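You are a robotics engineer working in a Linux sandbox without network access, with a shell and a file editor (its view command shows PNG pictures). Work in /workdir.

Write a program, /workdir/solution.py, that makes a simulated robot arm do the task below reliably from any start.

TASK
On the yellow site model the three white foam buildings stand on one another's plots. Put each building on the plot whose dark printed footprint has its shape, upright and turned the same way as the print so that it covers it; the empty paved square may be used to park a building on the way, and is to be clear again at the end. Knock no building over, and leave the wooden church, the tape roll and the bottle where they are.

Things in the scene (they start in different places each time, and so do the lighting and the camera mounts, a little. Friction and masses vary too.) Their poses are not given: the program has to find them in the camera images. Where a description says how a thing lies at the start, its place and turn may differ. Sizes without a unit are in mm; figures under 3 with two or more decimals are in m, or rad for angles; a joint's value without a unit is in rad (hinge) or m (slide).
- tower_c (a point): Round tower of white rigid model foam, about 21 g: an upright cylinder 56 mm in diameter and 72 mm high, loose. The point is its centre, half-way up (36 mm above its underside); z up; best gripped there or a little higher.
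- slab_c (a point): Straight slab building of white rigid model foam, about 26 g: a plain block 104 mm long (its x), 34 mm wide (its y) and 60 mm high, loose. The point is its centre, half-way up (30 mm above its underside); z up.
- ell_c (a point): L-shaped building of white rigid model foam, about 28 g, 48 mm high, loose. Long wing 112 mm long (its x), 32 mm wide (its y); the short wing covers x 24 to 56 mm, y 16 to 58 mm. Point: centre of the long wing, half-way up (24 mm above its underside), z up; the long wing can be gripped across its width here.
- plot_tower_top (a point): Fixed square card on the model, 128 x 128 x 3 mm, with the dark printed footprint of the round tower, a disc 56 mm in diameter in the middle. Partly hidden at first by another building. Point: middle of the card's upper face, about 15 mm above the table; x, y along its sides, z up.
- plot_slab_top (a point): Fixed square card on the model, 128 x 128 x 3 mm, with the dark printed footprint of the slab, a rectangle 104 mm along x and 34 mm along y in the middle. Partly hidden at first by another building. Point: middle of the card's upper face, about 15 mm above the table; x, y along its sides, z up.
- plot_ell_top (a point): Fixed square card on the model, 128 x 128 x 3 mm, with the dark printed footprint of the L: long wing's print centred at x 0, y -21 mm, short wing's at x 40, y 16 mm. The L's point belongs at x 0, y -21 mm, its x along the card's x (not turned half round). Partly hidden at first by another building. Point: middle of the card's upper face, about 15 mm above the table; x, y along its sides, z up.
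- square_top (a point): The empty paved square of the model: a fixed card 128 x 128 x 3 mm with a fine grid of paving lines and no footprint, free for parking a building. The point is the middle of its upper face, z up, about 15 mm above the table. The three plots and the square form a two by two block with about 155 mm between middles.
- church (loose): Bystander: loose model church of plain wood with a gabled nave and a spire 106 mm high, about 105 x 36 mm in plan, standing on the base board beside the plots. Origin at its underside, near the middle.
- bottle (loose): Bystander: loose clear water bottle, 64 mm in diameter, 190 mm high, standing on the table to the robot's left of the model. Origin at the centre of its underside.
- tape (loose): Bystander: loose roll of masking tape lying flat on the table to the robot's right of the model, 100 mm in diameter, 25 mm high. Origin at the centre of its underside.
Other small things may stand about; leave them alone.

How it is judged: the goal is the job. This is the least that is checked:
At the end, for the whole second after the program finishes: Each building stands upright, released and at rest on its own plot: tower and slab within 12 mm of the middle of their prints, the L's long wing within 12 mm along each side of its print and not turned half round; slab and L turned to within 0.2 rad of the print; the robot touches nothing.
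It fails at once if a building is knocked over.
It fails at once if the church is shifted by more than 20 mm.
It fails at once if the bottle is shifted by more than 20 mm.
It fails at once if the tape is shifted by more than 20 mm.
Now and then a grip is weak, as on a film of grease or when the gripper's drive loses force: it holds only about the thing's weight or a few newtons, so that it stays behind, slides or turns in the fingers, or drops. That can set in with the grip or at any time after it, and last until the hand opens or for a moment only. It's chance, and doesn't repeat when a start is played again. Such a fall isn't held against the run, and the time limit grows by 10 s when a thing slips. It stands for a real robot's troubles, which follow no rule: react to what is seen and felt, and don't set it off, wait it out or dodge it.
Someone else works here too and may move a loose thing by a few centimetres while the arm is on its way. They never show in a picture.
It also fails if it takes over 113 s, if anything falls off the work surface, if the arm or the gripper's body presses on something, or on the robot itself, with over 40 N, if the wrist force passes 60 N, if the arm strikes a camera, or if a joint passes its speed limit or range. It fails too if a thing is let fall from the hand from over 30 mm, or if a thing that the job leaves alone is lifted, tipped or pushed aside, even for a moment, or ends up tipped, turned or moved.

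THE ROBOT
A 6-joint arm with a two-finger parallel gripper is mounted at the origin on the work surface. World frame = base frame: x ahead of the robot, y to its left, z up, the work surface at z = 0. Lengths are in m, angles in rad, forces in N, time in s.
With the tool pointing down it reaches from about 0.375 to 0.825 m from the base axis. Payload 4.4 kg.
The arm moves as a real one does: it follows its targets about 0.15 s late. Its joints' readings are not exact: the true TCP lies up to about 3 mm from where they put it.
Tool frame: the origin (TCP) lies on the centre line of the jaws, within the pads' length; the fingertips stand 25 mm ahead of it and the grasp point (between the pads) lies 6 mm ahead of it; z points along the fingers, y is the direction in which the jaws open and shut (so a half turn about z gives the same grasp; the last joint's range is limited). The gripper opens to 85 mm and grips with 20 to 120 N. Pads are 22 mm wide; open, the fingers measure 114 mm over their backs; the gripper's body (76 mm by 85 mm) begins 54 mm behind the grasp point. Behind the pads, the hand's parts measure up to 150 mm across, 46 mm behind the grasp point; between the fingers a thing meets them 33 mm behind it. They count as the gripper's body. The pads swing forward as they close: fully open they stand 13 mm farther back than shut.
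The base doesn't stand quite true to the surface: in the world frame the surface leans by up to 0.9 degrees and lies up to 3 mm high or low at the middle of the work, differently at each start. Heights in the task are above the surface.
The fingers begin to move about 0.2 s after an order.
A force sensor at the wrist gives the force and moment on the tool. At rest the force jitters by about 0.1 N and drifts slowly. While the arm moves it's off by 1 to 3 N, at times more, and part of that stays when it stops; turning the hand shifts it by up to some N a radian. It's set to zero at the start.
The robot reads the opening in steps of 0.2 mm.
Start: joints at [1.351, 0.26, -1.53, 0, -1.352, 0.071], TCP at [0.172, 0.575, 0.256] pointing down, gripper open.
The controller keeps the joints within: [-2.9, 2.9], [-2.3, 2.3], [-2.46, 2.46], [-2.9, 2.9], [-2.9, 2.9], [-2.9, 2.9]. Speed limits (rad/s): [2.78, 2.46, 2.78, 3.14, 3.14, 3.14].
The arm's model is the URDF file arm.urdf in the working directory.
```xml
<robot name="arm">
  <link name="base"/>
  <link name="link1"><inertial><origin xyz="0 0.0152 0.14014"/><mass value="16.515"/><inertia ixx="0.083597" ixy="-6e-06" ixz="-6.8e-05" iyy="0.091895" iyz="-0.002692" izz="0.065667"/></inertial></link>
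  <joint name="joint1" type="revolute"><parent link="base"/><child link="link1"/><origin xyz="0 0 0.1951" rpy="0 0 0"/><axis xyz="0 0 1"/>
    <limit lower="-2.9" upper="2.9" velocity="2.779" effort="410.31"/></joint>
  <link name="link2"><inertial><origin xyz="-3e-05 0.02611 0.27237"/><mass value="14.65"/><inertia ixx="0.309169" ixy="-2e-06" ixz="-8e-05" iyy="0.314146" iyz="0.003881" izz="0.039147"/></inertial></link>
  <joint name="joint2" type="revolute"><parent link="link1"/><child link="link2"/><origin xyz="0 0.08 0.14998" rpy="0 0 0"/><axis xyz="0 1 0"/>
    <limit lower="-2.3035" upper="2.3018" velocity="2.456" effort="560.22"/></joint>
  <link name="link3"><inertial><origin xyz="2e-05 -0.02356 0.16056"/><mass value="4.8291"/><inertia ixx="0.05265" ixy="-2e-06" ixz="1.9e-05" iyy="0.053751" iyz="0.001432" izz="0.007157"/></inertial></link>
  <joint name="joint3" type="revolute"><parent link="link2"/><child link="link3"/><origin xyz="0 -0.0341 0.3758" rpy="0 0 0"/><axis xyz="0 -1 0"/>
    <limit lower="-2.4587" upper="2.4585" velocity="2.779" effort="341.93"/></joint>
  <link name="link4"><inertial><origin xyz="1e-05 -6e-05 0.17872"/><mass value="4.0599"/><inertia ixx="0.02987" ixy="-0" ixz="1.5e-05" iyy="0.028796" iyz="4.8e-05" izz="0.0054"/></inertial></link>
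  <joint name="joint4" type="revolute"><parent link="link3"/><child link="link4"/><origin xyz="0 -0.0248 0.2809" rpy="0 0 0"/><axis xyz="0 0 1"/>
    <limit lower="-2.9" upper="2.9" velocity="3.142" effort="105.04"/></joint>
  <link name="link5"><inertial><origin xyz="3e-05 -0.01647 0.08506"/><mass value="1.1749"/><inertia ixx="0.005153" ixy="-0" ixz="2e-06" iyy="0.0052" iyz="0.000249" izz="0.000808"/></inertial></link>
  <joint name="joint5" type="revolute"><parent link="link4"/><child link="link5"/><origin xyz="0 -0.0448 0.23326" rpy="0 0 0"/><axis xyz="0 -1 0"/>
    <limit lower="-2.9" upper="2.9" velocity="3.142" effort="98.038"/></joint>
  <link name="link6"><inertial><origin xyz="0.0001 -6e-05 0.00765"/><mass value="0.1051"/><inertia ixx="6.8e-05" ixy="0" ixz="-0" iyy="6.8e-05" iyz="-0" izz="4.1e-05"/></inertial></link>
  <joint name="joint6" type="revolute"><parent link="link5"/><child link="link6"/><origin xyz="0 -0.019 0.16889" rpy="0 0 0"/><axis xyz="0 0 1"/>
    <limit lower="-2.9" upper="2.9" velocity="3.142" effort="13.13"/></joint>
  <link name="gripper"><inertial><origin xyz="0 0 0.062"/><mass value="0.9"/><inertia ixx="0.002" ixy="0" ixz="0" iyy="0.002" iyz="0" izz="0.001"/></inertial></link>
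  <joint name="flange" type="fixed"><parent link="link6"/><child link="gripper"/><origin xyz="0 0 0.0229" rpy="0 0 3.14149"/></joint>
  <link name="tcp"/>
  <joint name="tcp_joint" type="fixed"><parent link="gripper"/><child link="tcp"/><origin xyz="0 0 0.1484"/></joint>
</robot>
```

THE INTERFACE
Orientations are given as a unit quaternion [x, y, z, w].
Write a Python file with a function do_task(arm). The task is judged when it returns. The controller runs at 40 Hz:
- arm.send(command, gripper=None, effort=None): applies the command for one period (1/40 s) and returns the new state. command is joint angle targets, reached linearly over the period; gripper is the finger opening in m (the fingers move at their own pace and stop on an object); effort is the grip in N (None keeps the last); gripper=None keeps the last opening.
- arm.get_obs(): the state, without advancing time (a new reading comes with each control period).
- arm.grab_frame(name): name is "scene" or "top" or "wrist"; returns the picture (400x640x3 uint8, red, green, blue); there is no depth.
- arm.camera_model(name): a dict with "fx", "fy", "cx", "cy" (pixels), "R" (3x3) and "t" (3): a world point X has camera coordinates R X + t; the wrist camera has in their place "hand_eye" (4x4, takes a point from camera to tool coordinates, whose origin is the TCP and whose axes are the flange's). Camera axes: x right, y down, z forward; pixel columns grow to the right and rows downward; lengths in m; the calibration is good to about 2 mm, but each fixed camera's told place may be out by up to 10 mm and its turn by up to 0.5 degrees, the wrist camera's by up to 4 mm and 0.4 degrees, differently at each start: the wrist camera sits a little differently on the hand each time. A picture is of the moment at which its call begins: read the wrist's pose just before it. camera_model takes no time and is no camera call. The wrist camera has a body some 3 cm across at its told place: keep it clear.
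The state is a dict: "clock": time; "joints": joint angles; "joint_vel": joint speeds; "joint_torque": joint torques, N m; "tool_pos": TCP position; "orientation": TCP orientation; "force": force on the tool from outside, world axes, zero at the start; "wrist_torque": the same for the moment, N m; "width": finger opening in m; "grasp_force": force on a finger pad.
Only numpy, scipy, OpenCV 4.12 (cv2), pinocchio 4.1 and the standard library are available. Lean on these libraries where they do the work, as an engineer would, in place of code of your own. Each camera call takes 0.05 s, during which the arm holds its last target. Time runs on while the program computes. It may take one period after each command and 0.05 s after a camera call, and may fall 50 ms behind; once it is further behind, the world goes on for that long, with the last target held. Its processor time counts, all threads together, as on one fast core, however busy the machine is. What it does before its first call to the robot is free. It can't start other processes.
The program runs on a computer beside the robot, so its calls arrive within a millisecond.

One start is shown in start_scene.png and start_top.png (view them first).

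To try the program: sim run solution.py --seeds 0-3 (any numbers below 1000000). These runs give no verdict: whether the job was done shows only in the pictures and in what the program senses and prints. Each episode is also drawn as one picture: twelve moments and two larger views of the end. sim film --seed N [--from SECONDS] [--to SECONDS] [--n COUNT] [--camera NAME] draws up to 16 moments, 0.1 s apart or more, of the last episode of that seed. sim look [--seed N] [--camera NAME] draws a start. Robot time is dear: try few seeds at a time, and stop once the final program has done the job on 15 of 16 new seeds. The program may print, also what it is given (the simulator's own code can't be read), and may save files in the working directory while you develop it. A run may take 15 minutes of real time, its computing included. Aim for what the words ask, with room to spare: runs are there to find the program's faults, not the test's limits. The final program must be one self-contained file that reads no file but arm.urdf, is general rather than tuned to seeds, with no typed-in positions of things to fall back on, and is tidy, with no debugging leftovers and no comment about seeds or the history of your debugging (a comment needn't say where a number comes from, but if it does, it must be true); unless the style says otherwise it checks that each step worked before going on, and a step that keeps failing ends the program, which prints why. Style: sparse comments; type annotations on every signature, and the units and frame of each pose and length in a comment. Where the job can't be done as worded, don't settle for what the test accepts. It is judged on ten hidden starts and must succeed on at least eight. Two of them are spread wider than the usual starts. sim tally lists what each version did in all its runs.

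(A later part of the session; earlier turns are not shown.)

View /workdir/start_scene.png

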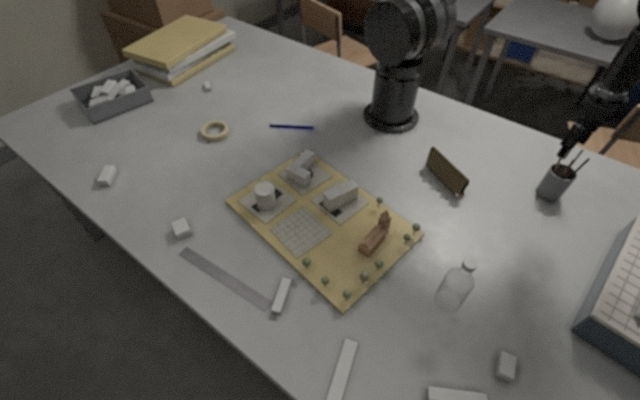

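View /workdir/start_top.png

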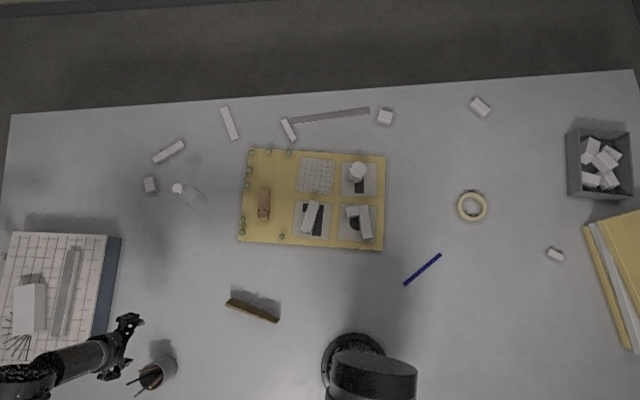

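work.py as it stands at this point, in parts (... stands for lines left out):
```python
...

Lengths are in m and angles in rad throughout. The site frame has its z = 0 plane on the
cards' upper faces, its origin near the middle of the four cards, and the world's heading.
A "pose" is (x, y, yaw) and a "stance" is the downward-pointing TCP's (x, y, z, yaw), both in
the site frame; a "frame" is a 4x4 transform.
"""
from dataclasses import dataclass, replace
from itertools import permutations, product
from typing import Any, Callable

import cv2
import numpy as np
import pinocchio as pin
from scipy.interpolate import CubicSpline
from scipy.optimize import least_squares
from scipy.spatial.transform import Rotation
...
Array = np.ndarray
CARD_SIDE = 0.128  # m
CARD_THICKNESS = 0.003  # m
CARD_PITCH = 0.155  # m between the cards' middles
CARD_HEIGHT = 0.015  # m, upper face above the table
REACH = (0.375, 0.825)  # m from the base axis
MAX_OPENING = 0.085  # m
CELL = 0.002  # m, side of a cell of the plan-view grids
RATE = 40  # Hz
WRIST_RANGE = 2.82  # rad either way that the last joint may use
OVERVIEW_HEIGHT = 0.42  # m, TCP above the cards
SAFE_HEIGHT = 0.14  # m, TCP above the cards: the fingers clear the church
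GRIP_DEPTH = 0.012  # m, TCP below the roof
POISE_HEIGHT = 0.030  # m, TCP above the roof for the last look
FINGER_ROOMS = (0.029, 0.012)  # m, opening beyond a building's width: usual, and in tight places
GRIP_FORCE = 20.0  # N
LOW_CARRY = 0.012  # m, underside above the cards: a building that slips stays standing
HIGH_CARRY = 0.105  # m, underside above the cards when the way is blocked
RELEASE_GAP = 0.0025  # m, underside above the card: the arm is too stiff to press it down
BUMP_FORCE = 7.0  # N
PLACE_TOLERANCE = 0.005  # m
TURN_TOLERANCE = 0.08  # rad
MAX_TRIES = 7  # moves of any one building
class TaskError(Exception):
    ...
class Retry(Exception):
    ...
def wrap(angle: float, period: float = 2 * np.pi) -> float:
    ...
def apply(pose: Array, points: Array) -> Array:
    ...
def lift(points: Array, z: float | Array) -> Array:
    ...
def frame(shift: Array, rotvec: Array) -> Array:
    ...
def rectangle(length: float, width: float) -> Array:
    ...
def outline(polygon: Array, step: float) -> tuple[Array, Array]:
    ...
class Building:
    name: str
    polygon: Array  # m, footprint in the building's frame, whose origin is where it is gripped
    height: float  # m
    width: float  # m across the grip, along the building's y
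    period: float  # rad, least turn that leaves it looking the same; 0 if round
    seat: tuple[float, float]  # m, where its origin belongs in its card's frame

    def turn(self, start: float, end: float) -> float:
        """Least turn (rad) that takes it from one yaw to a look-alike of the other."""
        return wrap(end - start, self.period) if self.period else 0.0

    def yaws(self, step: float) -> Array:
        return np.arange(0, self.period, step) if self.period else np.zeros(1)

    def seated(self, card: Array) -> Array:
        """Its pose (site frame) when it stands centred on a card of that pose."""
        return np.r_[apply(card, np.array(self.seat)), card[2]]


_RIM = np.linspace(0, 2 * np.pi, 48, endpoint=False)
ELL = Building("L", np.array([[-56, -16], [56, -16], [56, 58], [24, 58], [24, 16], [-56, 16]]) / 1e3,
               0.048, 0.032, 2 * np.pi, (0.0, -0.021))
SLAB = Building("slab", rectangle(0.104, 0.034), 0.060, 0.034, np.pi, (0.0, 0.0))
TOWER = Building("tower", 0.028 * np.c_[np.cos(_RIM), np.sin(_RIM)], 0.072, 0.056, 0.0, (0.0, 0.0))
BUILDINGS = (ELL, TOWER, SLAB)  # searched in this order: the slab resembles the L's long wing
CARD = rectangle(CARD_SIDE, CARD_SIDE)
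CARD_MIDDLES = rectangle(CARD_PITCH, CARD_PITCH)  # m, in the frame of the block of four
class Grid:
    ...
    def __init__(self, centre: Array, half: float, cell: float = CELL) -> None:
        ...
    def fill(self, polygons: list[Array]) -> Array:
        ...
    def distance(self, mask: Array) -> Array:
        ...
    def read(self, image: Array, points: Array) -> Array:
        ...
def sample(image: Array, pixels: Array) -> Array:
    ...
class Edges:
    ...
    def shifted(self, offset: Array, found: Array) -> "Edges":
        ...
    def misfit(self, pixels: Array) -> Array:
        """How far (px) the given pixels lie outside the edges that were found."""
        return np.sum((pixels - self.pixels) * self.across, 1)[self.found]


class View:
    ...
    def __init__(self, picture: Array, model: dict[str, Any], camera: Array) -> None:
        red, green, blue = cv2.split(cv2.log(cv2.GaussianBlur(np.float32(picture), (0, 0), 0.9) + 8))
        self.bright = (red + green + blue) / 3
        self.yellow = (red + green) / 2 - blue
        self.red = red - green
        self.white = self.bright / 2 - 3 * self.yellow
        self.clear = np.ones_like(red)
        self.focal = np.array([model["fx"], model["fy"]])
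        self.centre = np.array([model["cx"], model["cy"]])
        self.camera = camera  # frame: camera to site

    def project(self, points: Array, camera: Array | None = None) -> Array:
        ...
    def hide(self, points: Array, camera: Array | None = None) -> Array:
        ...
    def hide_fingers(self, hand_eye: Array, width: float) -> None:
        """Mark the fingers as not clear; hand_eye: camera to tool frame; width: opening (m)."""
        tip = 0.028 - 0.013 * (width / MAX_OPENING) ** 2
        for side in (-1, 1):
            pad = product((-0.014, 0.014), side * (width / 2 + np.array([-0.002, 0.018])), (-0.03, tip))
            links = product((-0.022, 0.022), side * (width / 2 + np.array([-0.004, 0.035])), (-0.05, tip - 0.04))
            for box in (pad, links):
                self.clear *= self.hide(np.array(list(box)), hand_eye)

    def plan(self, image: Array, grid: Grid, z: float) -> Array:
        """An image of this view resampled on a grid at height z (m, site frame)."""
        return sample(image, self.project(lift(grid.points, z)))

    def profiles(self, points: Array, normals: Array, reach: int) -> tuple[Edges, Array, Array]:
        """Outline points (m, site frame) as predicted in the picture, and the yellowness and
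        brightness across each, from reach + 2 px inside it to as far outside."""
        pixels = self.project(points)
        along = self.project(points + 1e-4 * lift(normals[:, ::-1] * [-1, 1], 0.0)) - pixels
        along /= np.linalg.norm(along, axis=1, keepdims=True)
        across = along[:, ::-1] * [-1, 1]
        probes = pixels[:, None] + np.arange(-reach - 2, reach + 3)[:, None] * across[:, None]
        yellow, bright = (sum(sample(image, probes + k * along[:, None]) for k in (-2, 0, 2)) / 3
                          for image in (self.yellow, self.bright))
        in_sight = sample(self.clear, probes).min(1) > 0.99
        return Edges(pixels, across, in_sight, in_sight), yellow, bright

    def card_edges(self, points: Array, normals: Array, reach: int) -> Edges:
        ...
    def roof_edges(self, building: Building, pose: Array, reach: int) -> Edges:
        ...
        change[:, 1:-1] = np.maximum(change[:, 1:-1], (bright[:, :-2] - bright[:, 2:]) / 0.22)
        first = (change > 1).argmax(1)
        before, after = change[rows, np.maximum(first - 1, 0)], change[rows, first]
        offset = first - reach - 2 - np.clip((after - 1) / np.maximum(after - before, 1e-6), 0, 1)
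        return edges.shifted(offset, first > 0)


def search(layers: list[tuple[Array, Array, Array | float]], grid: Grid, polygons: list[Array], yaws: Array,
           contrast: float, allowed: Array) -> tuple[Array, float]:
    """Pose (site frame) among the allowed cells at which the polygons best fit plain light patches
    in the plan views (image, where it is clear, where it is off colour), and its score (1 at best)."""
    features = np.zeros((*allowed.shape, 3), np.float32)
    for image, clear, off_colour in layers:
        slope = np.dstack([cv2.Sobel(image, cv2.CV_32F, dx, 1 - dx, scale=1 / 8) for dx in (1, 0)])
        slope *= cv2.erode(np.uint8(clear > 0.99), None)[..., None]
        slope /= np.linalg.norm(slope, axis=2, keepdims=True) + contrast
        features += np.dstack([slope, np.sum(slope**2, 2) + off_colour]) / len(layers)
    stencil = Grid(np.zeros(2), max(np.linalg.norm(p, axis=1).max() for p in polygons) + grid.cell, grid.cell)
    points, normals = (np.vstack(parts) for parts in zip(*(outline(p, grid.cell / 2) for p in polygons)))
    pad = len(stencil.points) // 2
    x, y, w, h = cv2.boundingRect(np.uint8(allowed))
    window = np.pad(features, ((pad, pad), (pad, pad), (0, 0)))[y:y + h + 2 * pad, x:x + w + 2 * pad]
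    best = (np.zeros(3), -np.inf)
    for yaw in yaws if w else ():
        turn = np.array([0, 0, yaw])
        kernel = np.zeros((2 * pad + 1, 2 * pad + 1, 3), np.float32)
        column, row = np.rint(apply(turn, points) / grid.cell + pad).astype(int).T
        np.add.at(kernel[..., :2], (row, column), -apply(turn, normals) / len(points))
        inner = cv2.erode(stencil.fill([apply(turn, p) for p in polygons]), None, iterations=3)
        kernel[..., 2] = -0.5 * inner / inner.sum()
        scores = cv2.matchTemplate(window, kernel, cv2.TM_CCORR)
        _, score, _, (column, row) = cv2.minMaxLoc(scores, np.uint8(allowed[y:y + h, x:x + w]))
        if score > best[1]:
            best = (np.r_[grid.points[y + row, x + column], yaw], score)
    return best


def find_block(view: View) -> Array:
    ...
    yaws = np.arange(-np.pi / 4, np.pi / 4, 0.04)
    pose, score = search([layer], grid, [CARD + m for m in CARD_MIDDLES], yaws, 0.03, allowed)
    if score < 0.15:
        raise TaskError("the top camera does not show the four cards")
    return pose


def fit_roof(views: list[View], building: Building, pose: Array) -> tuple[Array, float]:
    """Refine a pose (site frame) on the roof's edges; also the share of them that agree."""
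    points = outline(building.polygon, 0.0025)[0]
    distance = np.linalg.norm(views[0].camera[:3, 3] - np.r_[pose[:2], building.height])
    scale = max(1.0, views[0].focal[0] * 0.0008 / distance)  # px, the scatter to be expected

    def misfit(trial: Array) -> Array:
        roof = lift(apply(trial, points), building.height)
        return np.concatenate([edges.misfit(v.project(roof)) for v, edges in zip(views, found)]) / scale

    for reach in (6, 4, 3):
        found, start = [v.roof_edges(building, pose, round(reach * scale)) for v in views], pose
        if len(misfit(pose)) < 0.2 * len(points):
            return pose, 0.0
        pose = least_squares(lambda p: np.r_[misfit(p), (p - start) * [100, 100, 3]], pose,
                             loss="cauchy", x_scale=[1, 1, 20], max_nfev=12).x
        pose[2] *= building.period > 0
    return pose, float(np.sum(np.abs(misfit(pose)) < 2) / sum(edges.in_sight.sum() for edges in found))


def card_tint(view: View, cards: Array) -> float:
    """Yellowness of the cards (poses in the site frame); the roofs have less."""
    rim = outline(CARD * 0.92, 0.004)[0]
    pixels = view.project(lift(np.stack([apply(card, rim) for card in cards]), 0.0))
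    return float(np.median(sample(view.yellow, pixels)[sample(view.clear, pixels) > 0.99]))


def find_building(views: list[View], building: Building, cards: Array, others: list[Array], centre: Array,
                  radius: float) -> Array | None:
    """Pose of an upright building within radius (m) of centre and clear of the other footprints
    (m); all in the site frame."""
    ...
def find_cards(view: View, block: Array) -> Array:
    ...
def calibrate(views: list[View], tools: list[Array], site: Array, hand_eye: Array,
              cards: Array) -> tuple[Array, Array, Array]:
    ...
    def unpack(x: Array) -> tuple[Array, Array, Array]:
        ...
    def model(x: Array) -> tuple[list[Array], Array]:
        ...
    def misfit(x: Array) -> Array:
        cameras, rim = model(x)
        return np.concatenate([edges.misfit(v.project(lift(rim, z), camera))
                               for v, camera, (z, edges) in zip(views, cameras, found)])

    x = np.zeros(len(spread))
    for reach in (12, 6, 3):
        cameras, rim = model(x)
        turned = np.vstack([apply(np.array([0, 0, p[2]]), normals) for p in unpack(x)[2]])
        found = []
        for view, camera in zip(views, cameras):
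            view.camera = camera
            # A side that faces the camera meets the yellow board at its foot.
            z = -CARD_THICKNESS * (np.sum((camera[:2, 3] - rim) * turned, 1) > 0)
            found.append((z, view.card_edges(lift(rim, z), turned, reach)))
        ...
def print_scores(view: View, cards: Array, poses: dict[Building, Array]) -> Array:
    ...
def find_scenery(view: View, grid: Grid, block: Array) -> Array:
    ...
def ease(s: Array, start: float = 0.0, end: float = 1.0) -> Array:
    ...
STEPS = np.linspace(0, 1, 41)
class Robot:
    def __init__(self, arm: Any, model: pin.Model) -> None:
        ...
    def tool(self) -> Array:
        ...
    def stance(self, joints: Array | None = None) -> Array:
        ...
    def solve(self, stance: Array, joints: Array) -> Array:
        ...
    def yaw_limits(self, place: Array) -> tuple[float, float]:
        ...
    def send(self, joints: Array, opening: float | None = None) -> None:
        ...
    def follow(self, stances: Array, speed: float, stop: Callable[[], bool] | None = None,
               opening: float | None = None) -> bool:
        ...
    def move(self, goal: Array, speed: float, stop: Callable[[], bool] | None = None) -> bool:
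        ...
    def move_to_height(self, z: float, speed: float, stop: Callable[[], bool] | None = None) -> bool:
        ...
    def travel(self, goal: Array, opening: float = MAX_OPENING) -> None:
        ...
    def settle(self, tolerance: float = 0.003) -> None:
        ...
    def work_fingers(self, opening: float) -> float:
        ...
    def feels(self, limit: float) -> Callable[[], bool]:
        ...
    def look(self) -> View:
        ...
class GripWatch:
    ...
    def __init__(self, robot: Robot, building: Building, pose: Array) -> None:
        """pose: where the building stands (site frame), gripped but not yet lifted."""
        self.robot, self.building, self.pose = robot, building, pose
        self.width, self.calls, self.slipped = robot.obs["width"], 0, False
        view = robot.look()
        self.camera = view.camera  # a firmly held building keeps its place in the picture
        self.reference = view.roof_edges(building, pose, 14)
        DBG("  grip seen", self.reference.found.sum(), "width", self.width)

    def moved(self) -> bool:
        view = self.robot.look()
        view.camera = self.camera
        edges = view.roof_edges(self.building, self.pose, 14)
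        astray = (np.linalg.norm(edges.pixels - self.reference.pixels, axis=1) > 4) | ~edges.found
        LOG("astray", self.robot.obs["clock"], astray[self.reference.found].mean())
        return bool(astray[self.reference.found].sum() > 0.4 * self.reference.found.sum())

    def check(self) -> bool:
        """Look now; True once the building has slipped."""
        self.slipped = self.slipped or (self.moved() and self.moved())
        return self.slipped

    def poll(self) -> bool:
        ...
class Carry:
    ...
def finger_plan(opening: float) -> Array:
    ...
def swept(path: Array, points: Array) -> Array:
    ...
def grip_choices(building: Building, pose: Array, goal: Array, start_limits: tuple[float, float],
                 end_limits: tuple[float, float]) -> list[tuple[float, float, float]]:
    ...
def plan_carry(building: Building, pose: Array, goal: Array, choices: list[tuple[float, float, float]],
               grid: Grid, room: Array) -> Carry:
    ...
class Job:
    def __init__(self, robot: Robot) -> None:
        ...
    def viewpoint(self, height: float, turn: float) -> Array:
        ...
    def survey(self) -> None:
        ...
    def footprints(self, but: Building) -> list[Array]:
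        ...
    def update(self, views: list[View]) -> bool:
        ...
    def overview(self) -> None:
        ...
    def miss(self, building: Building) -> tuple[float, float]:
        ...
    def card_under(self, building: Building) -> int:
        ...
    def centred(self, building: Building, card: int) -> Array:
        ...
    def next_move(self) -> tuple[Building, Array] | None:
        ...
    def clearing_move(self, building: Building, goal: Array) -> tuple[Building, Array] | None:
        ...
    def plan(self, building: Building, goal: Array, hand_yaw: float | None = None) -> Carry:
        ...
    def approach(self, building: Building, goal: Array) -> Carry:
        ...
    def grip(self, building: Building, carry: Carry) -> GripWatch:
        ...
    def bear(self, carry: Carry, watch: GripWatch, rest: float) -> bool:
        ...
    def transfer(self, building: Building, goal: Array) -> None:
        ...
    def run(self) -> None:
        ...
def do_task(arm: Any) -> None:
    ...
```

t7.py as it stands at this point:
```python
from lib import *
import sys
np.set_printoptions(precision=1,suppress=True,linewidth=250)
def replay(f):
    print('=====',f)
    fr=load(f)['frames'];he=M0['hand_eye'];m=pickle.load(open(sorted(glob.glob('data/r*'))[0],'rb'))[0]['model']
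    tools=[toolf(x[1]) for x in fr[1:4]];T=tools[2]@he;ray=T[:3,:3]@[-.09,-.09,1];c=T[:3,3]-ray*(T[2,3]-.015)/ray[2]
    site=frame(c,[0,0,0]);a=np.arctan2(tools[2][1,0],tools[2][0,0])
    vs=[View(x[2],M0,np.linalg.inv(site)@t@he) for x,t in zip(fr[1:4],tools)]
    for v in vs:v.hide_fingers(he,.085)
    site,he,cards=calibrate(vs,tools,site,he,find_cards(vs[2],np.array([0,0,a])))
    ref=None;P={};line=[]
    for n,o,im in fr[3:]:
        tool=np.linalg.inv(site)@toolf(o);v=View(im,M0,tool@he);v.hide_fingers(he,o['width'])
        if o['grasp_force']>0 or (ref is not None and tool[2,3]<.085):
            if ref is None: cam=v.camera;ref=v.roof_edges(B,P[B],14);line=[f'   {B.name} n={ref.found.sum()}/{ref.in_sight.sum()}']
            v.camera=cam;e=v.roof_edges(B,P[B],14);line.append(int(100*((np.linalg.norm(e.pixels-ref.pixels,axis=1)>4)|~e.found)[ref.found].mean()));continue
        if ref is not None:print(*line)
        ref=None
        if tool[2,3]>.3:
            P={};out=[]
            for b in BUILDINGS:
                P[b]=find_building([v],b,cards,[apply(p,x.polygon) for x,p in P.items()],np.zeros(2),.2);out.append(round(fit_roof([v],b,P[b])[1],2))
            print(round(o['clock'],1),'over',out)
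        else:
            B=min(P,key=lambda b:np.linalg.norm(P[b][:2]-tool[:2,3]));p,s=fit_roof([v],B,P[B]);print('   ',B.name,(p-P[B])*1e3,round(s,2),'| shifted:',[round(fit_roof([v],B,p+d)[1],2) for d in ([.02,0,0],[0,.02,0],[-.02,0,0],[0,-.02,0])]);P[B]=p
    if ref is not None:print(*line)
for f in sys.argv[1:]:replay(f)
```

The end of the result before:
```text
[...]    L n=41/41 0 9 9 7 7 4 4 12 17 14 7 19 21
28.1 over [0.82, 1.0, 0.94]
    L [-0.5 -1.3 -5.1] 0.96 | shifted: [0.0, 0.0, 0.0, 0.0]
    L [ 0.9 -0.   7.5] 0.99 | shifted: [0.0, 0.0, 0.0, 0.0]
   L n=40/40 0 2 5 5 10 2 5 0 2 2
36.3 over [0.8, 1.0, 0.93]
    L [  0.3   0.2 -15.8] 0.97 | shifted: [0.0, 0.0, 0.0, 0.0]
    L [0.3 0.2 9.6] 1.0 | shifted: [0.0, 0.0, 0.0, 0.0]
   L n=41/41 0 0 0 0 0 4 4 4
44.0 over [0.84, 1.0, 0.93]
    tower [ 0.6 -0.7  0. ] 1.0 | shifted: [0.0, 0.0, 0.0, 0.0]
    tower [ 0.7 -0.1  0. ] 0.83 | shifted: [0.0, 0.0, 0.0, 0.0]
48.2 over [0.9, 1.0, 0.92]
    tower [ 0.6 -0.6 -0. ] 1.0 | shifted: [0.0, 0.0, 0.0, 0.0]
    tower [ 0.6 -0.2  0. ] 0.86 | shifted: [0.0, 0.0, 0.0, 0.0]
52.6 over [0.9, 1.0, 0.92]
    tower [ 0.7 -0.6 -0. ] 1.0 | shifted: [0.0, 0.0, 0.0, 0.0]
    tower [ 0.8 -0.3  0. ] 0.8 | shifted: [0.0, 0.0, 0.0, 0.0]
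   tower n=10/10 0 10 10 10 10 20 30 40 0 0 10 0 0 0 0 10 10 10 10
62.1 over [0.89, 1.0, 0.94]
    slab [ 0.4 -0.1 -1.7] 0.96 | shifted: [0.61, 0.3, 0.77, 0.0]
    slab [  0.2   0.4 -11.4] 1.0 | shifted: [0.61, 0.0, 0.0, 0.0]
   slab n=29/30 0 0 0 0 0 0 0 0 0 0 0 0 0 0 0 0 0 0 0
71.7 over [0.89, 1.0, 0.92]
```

```bash
cd /workdir; python3 - <<'E'
s=open('work.py').read()
def rep(a,b):
    global s
    assert s.count(a)==1,(s.count(a),a); s=s.replace(a,b)
def between(a,b,new):
    global s
    i=s.index(a);j=s.index(b,i);s=s[:i]+new+s[j:]
rep("self.bright / 2 - 3 * self.yellow","self.bright - 3 * self.yellow")
between("    def profiles(","def search(",'''    def profiles(self, images: list[Array], points: Array, normals: Array, reach: int) -> tuple[Edges, list[Array]]:
        """Outline points (m, site frame) as predicted in the picture, and each image's values across
        them, from reach + 2 px inside to as far outside."""
        pixels = self.project(points)
        along = self.project(points + 1e-4 * lift(normals[:, ::-1] * [-1, 1], 0.0)) - pixels
        along /= np.linalg.norm(along, axis=1, keepdims=True)
        across = along[:, ::-1] * [-1, 1]
        probes = pixels[:, None] + np.arange(-reach - 2, reach + 3)[:, None] * across[:, None]
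        values = [sum(sample(image, probes + k * along[:, None]) for k in (-1.5, 0, 1.5)) / 3 for image in images]
        in_sight = sample(self.clear, probes).min(1) > 0.99
        return Edges(pixels, across, in_sight, in_sight), values

    def far_edges(self, image: Array, points: Array, normals: Array, reach: int) -> Edges:
        """The innermost clear fall of an image within reach (px) of outline points (m, site frame)."""
        edges, (values,) = self.profiles([image], points, normals, reach)
        fall = (values[:, :-2] - values[:, 2:]) / 2
        before, middle, after = fall[:, :-2], fall[:, 1:-1], fall[:, 2:]
        peaks = (middle >= before) & (middle > after) & (middle > np.maximum(0.02, 0.2 * middle.max(1))[:, None])
        first = peaks.argmax(1)
        a, b, c = (f[np.arange(len(first)), first] for f in (before, middle, after))
        offset = first - reach + np.clip(0.5 * (c - a) / np.maximum(2 * b - a - c, 1e-9), -1, 1)
        return edges.shifted(offset, peaks.any(1))

    def near_edges(self, points: Array, normals: Array, reach: int) -> Edges:
        """Where a roof's plain colour ends, at a warmer wall or ground or at a dark print, within reach
        (px) of its outline points (m, site frame). For close views, where the hand shades the roof."""
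        inner = self.project(points - 0.01 * lift(normals, 0.0))[None]
        colours = sample(self.yellow, inner)[sample(self.clear, inner) > 0.99]
        edges, (yellow, bright) = self.profiles([self.yellow, self.bright], points, normals, reach)
        warmth = yellow - (np.median(colours) if len(colours) else 0.0)
        rows, last = np.arange(len(points)), warmth.shape[1] - 1
        onset = (warmth > 0.016).argmax(1)
        level = np.maximum(0.016, 0.4 * warmth[rows, np.minimum(onset + 3, last)])
        change = warmth / level[:, None]
        change[:, 1:-1] = np.maximum(change[:, 1:-1], (bright[:, :-2] - bright[:, 2:]) / 0.22)
        first = (change > 1).argmax(1)
        before, after = change[rows, np.maximum(first - 1, 0)], change[rows, first]
        offset = first - reach - 2 - np.clip((after - 1) / np.maximum(after - before, 1e-6), 0, 1)
        return edges.shifted(offset, after > 1)


''')
rep('''        """How far (px) the given pixels lie outside the edges that were found."""
        return np.sum((pixels - self.pixels) * self.across, 1)[self.found]''','''        """How far (px) the given pixels lie outside the edges."""
        return np.sum((pixels - self.pixels) * self.across, 1)''')
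rep("edges.misfit(v.project(lift(rim, z), camera))","edges.misfit(v.project(lift(rim, z), camera))[edges.found]")
rep("view.card_edges(lift(rim, z)","view.far_edges(-view.yellow, lift(rim, z)")
rep('''    def seated(self''','''    def roof(self, pose: Array) -> tuple[Array, Array]:
        """Points (m) round its roof and their outward plan normals, at a pose; site frame."""
        points, normals = self.rim
        return lift(apply(pose, points), self.height), apply(pose * [0, 0, 1], normals)

    def seated(self''')
rep('''    def turn(self, start''','''    @cached_property
    def rim(self) -> tuple[Array, Array]:
        """Points (m) round its footprint and their outward normals, in its own frame."""
        return outline(self.polygon, 0.0025)

    def turn(self, start''')
rep("from itertools","from functools import cached_property\nfrom itertools")
rep("2 * np.pi, 48,","2 * np.pi, 96,")
between("def fit_roof","def card_tint",'''def fit_roof(views: list[View], building: Building, pose: Array) -> tuple[Array, float]:
    """Refine a pose (site frame) on the roof's edges. Also gives the share of the edges in sight
    that agree: of those facing along the building or those facing across it, whichever is less."""
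    close = views[0].camera[2, 3] - building.height < 0.2
    scatter = 2 if close else 1  # px

    def misfit(trial: Array) -> Array:
        points = building.roof(trial)[0]
        return np.array([e.misfit(view.project(points)) for view, e in zip(views, edges)]) / scatter

    for reach in (7, 4, 3):
        edges = [view.near_edges(*building.roof(pose), reach * scatter) if close
                 else view.far_edges(view.white, *building.roof(pose), reach) for view in views]
        found, start = np.array([e.found for e in edges]), pose
        if found.sum() < 0.15 * found.shape[1]:
            return pose, 0.0
        pose = least_squares(lambda p: np.r_[misfit(p)[found], (p - start) * [100, 100, 3]], pose,
                             loss="cauchy", x_scale=[1, 1, 20], max_nfev=12).x
        pose[2] *= building.period > 0
    agree, in_sight = found & (np.abs(misfit(pose)) < 2), np.array([e.in_sight for e in edges])
    ends = np.abs(building.rim[1][:, 0]) > 0.7
    groups = (ends, ~ends) if building.period else (np.ones_like(ends),)
    return pose, min(agree[:, g].sum() / max(in_sight[:, g].sum(), 1) for g in groups)


''')
between("        self.robot, self.building, self.pose","    def check(self)",'''        self.robot, self.roof = robot, building.roof(pose)
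        self.width, self.calls, self.slipped = robot.obs["width"], 0, False
        view = robot.look()
        self.camera = view.camera  # a firmly held building keeps its place in the picture
        self.reference = view.near_edges(*self.roof, 12)
        DBG("  grip seen", self.reference.found.sum(), "width", self.width)

    def moved(self) -> bool:
        view = self.robot.look()
        view.camera = self.camera
        edges = view.near_edges(*self.roof, 12)
        shift = np.where(edges.found, self.reference.misfit(edges.pixels), np.inf)[self.reference.found]
        # A faint edge is missed or found too far out, never too far in.
        LOG("astray", self.robot.obs["clock"], np.mean(shift < -4) + 0.5 * np.mean(shift > 4))
        return bool(np.sum(shift < -4) + 0.5 * np.sum(shift > 4) > 0.33 * len(shift))

''')
rep("pad = product((-0.014, 0.014), side * (width / 2 + np.array([-0.002, 0.018])), (-0.03, tip))","pad = product((-0.012, 0.012), side * (width / 2 + np.array([0.0, 0.016])), (-0.03, tip))")
rep("tip = 0.028 -","tip = 0.026 -")
rep("links = product((-0.022, 0.022), side * (width / 2 + np.array([-0.004, 0.035])), (-0.05, tip - 0.04))","links = product((-0.018, 0.018), side * (width / 2 + np.array([-0.002, 0.035])), (-0.06, tip - 0.04))")
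open('work.py','w').write(s)
t=open('t7.py').read()
t=t.replace("v.roof_edges(B,P[B],14)","v.near_edges(*B.roof(P[B]),12)").replace("line.append(int(100*((np.linalg.norm(e.pixels-ref.pixels,axis=1)>4)|~e.found)[ref.found].mean()));continue","sh=np.where(e.found,ref.misfit(e.pixels),np.inf)[ref.found];line.append(int(100*(np.mean(sh<-4)+.5*np.mean(sh>4))));(len(line) in (2,) and draw(im,v,e));continue")
t=t.replace("def replay","IM=[]\ndef draw(im,v,e):\n    im=im[...,::-1].copy();im[...,0][v.clear<.5]=160\n    for p in e.pixels[e.found]:cv2.circle(im,np.int32(np.round(p)),1,(0,0,255),-1)\n    IM.append(im[80:,60:460])\ndef replay").replace("round(fit_roof([v],b,P[b])[1],2)","float(round(fit_roof([v],b,P[b])[1],2))").replace("[round(fit_roof([v],B,p+d)[1],2)","[float(round(fit_roof([v],B,p+d)[1],2))")
t+="\nIM=(IM+[IM[0]*0]*16)[:16];cv2.imwrite('m.png',np.vstack([np.hstack(IM[i:i+4]) for i in range(0,16,4)]))\n"
open('t7.py','w').write(t)
E
OPENBLAS_NUM_THREADS=1 python3 t7.py data/d*.pkl
```

View /workdir/m.png

```text
===== data/d1799219747826825159.pkl
6.9 over [0.98, 1.0, 1.0]
    slab [-0.4  0.5 -1.3] 0.68 | shifted: [0.35, 0.5, 0.07, 0.2]
    slab [-0.2  0.1  0.4] 0.94 | shifted: [0.05, 0.15, 0.0, 0.0]
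   slab n=32/32 0 0 0 0 0 0 0 0 0 3 3 0 3 3 4 3 3 3 3 3
===== data/d1799220026826571739.pkl
6.6 over [0.98, 0.93, 1.0]
    L [-0.7  0.6 -4.2] 0.88 | shifted: [0.5, 0.38, 0.11, 0.48]
    L [0.2 0.3 3.1] 0.67 | shifted: [0.12, 0.0, 0.03, 0.27]
   L n=58/60 0 1 1 1 1 1 2 5 8 12 7 5 0 0 0 0 1 1
17.5 over [1.0, 0.93, 1.0]
    tower [-0.8  0.1 -0. ] 0.95 | shifted: [0.04, 0.03, 0.05, 0.06]
20.6 over [1.0, 0.96, 1.0]
    tower [-0.8 -0.1  0. ] 1.0 | shifted: [0.04, 0.05, 0.05, 0.07]
    tower [0.2 0.  0. ] 0.86 | shifted: [0.05, 0.0, 0.71, 0.2]
   tower n=31/31 0 4 4 4 3 1 0 0 0 0 0 0 0 0 0 0 0 0 0
30.1 over [0.98, 1.0, 1.0]
    slab [-0.6 -0.9  4.6] 0.75 | shifted: [0.5, 0.0, 0.0, 0.31]
    slab [-0.1 -0.1 -2. ] 0.94 | shifted: [0.26, 0.0, 0.0, 0.29]
   slab n=30/34 0 0 0 0 0 0 3 3 3 3 3 3 3 3 3 3 3 3 3
40.0 over [0.98, 1.0, 0.99]
    L [-0.2 -1.  -9.8] 0.82 | shifted: [0.5, 0.5, 0.36, 0.5]
    L [0.1 0.8 4.1] 0.62 | shifted: [0.6, 0.0, 0.03, 0.27]
   L n=61/61 0 0 0 0 0 0 0 0 0 0 0 0 0 0 0 0 0 0 0 0
50.1 over [1.0, 1.0, 0.99]
===== data/d1799220037024490192.pkl
7.0 over [0.89, 1.0, 0.99]
    slab [-0.2  0.8  1.9] 0.93 | shifted: [0.46, 0.04, 0.0, 0.07]
    slab [-0.   0.6 -3.6] 0.6 | shifted: [0.19, 0.31, 0.0, 0.0]
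   slab n=32/32 0 0 0 0 0 0 6 14 7 0 0 0 0 0 0 0 0 0 0
17.8 over [0.78, 1.0, 1.0]
    L [-0.5 -2.2  2.3] 0.64 | shifted: [0.5, 0.43, 0.05, 0.42]
    L [-0.  -0.3 -2.1] 0.5 | shifted: [0.54, 0.32, 0.0, 0.0]
   L n=35/35 0 0 1 0 0 1 1 1 1 1 1 1 1 5 4 5 8 5 5 7 4 4 4 4 2
31.5 over [0.98, 1.0, 1.0]
    L [ -0.4   0.4 -17.8] 0.78 | shifted: [0.33, 0.5, 0.36, 0.53]
    L [-0.1  0.7  7.7] 0.65 | shifted: [0.49, 0.0, 0.0, 0.0]
   L n=59/59 0 32 33
37.6 over [0.99, 0.98, 1.0]
    L [ 0.2  1.1 -2. ] 0.83 | shifted: [0.33, 0.5, 0.36, 0.44]
    L [-0.6  0.1 -7.1] 0.65 | shifted: [0.44, 0.03, 0.0, 0.0]
   L n=59/59 0 1 3 1 1 1
45.2 over [1.0, 0.99, 1.0]
    tower [-0.5 -0.8  0. ] 0.95 | shifted: [0.12, 0.05, 0.05, 0.08]
    tower [ 0.1 -0.1  0. ] 0.6 | shifted: [0.35, 0.0, 0.08, 0.0]
   tower n=26/26 0 3 5 1 3 3 3 7 7 7 5 9 13 17 17 13 9 5 5
54.6 over [0.98, 1.0, 1.0]
    slab [-1.5  0.2  5.5] 0.5 | shifted: [0.5, 0.45, 0.0, 0.39]
    slab [ 0.4  0.4 -1.3] 0.82 | shifted: [0.68, 0.32, 0.07, 0.0]
   slab n=32/32 0 0 0 0 0 0 0 0 0 0 0 0 0 0 0 0 0 0 0
64.2 over [0.97, 1.0, 1.0]
===== data/d1799220042873702973.pkl
6.5 over [1.0, 1.0, 1.0]
    slab [-0.5  0.7 -3.3] 0.68 | shifted: [0.35, 0.41, 0.07, 0.0]
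    slab [-0.   0.2  4.2] 0.92 | shifted: [0.16, 0.25, 0.0, 0.0]
   slab n=32/32 0 0 0 0 0 0 0 0 0 3 3 0 0 0 1 3 0 0 0
17.3 over [1.0, 1.0, 0.96]
    L [-2.1 -0.  -5.1] 0.94 | shifted: [0.21, 0.28, 0.38, 0.38]
    L [-0.3 -0.2  2.8] 0.73 | shifted: [0.0, 0.0, 0.53, 0.0]
   L n=52/52 0 5 5 3 1 2 3 5 6 7 4 11 13
28.1 over [0.98, 1.0, 0.89]
    L [-1.7 -0.6 -5.5] 0.96 | shifted: [0.39, 0.36, 0.36, 0.5]
    L [ 0.9 -0.   7.9] 0.87 | shifted: [0.03, 0.0, 0.0, 0.47]
   L n=53/53 0 1 1 1 3 0 1 0 0 0
36.3 over [0.99, 1.0, 0.96]
    L [ -0.8  -0.2 -10.4] 0.97 | shifted: [0.52, 0.13, 0.08, 0.48]
    L [0.4 0.2 9.2] 0.92 | shifted: [0.13, 0.0, 0.06, 0.43]
   L n=53/53 0 0 0 0 0 0 2 2
44.0 over [0.99, 1.0, 0.93]
    tower [ 0.6 -1.1 -0. ] 1.0 | shifted: [0.05, 0.03, 0.43, 0.05]
    tower [ 0.6 -0.2  0. ] 0.62 | shifted: [0.26, 0.0, 0.59, 0.0]
48.2 over [0.99, 1.0, 0.86]
    tower [ 0.6 -1.   0. ] 1.0 | shifted: [0.05, 0.02, 0.04, 0.07]
    tower [ 0.6 -0.2 -0. ] 0.62 | shifted: [0.02, 0.0, 0.04, 0.0]
52.6 over [0.99, 1.0, 0.86]
    tower [ 0.6 -1.  -0. ] 1.0 | shifted: [0.06, 0.06, 0.06, 0.07]
    tower [ 0.7 -0.1  0. ] 0.64 | shifted: [0.02, 0.0, 0.0, 0.0]
   tower n=25/25 0 12 8 12 12 14 18 12 12 8 12 8 8 12 12 12 12 12 12
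62.1 over [0.99, 1.0, 0.89]
    slab [0.5 0.4 0.1] 0.96 | shifted: [0.5, 0.32, 0.0, 0.48]
    slab [  0.2   0.5 -10.7] 0.89 | shifted: [0.75, 0.28, 0.07, 0.0]
   slab n=32/32 0 0 0 0 0 0 0 0 0 0 0 0 0 0 0 0 0 0 0
71.7 over [0.99, 1.0, 1.0]
```

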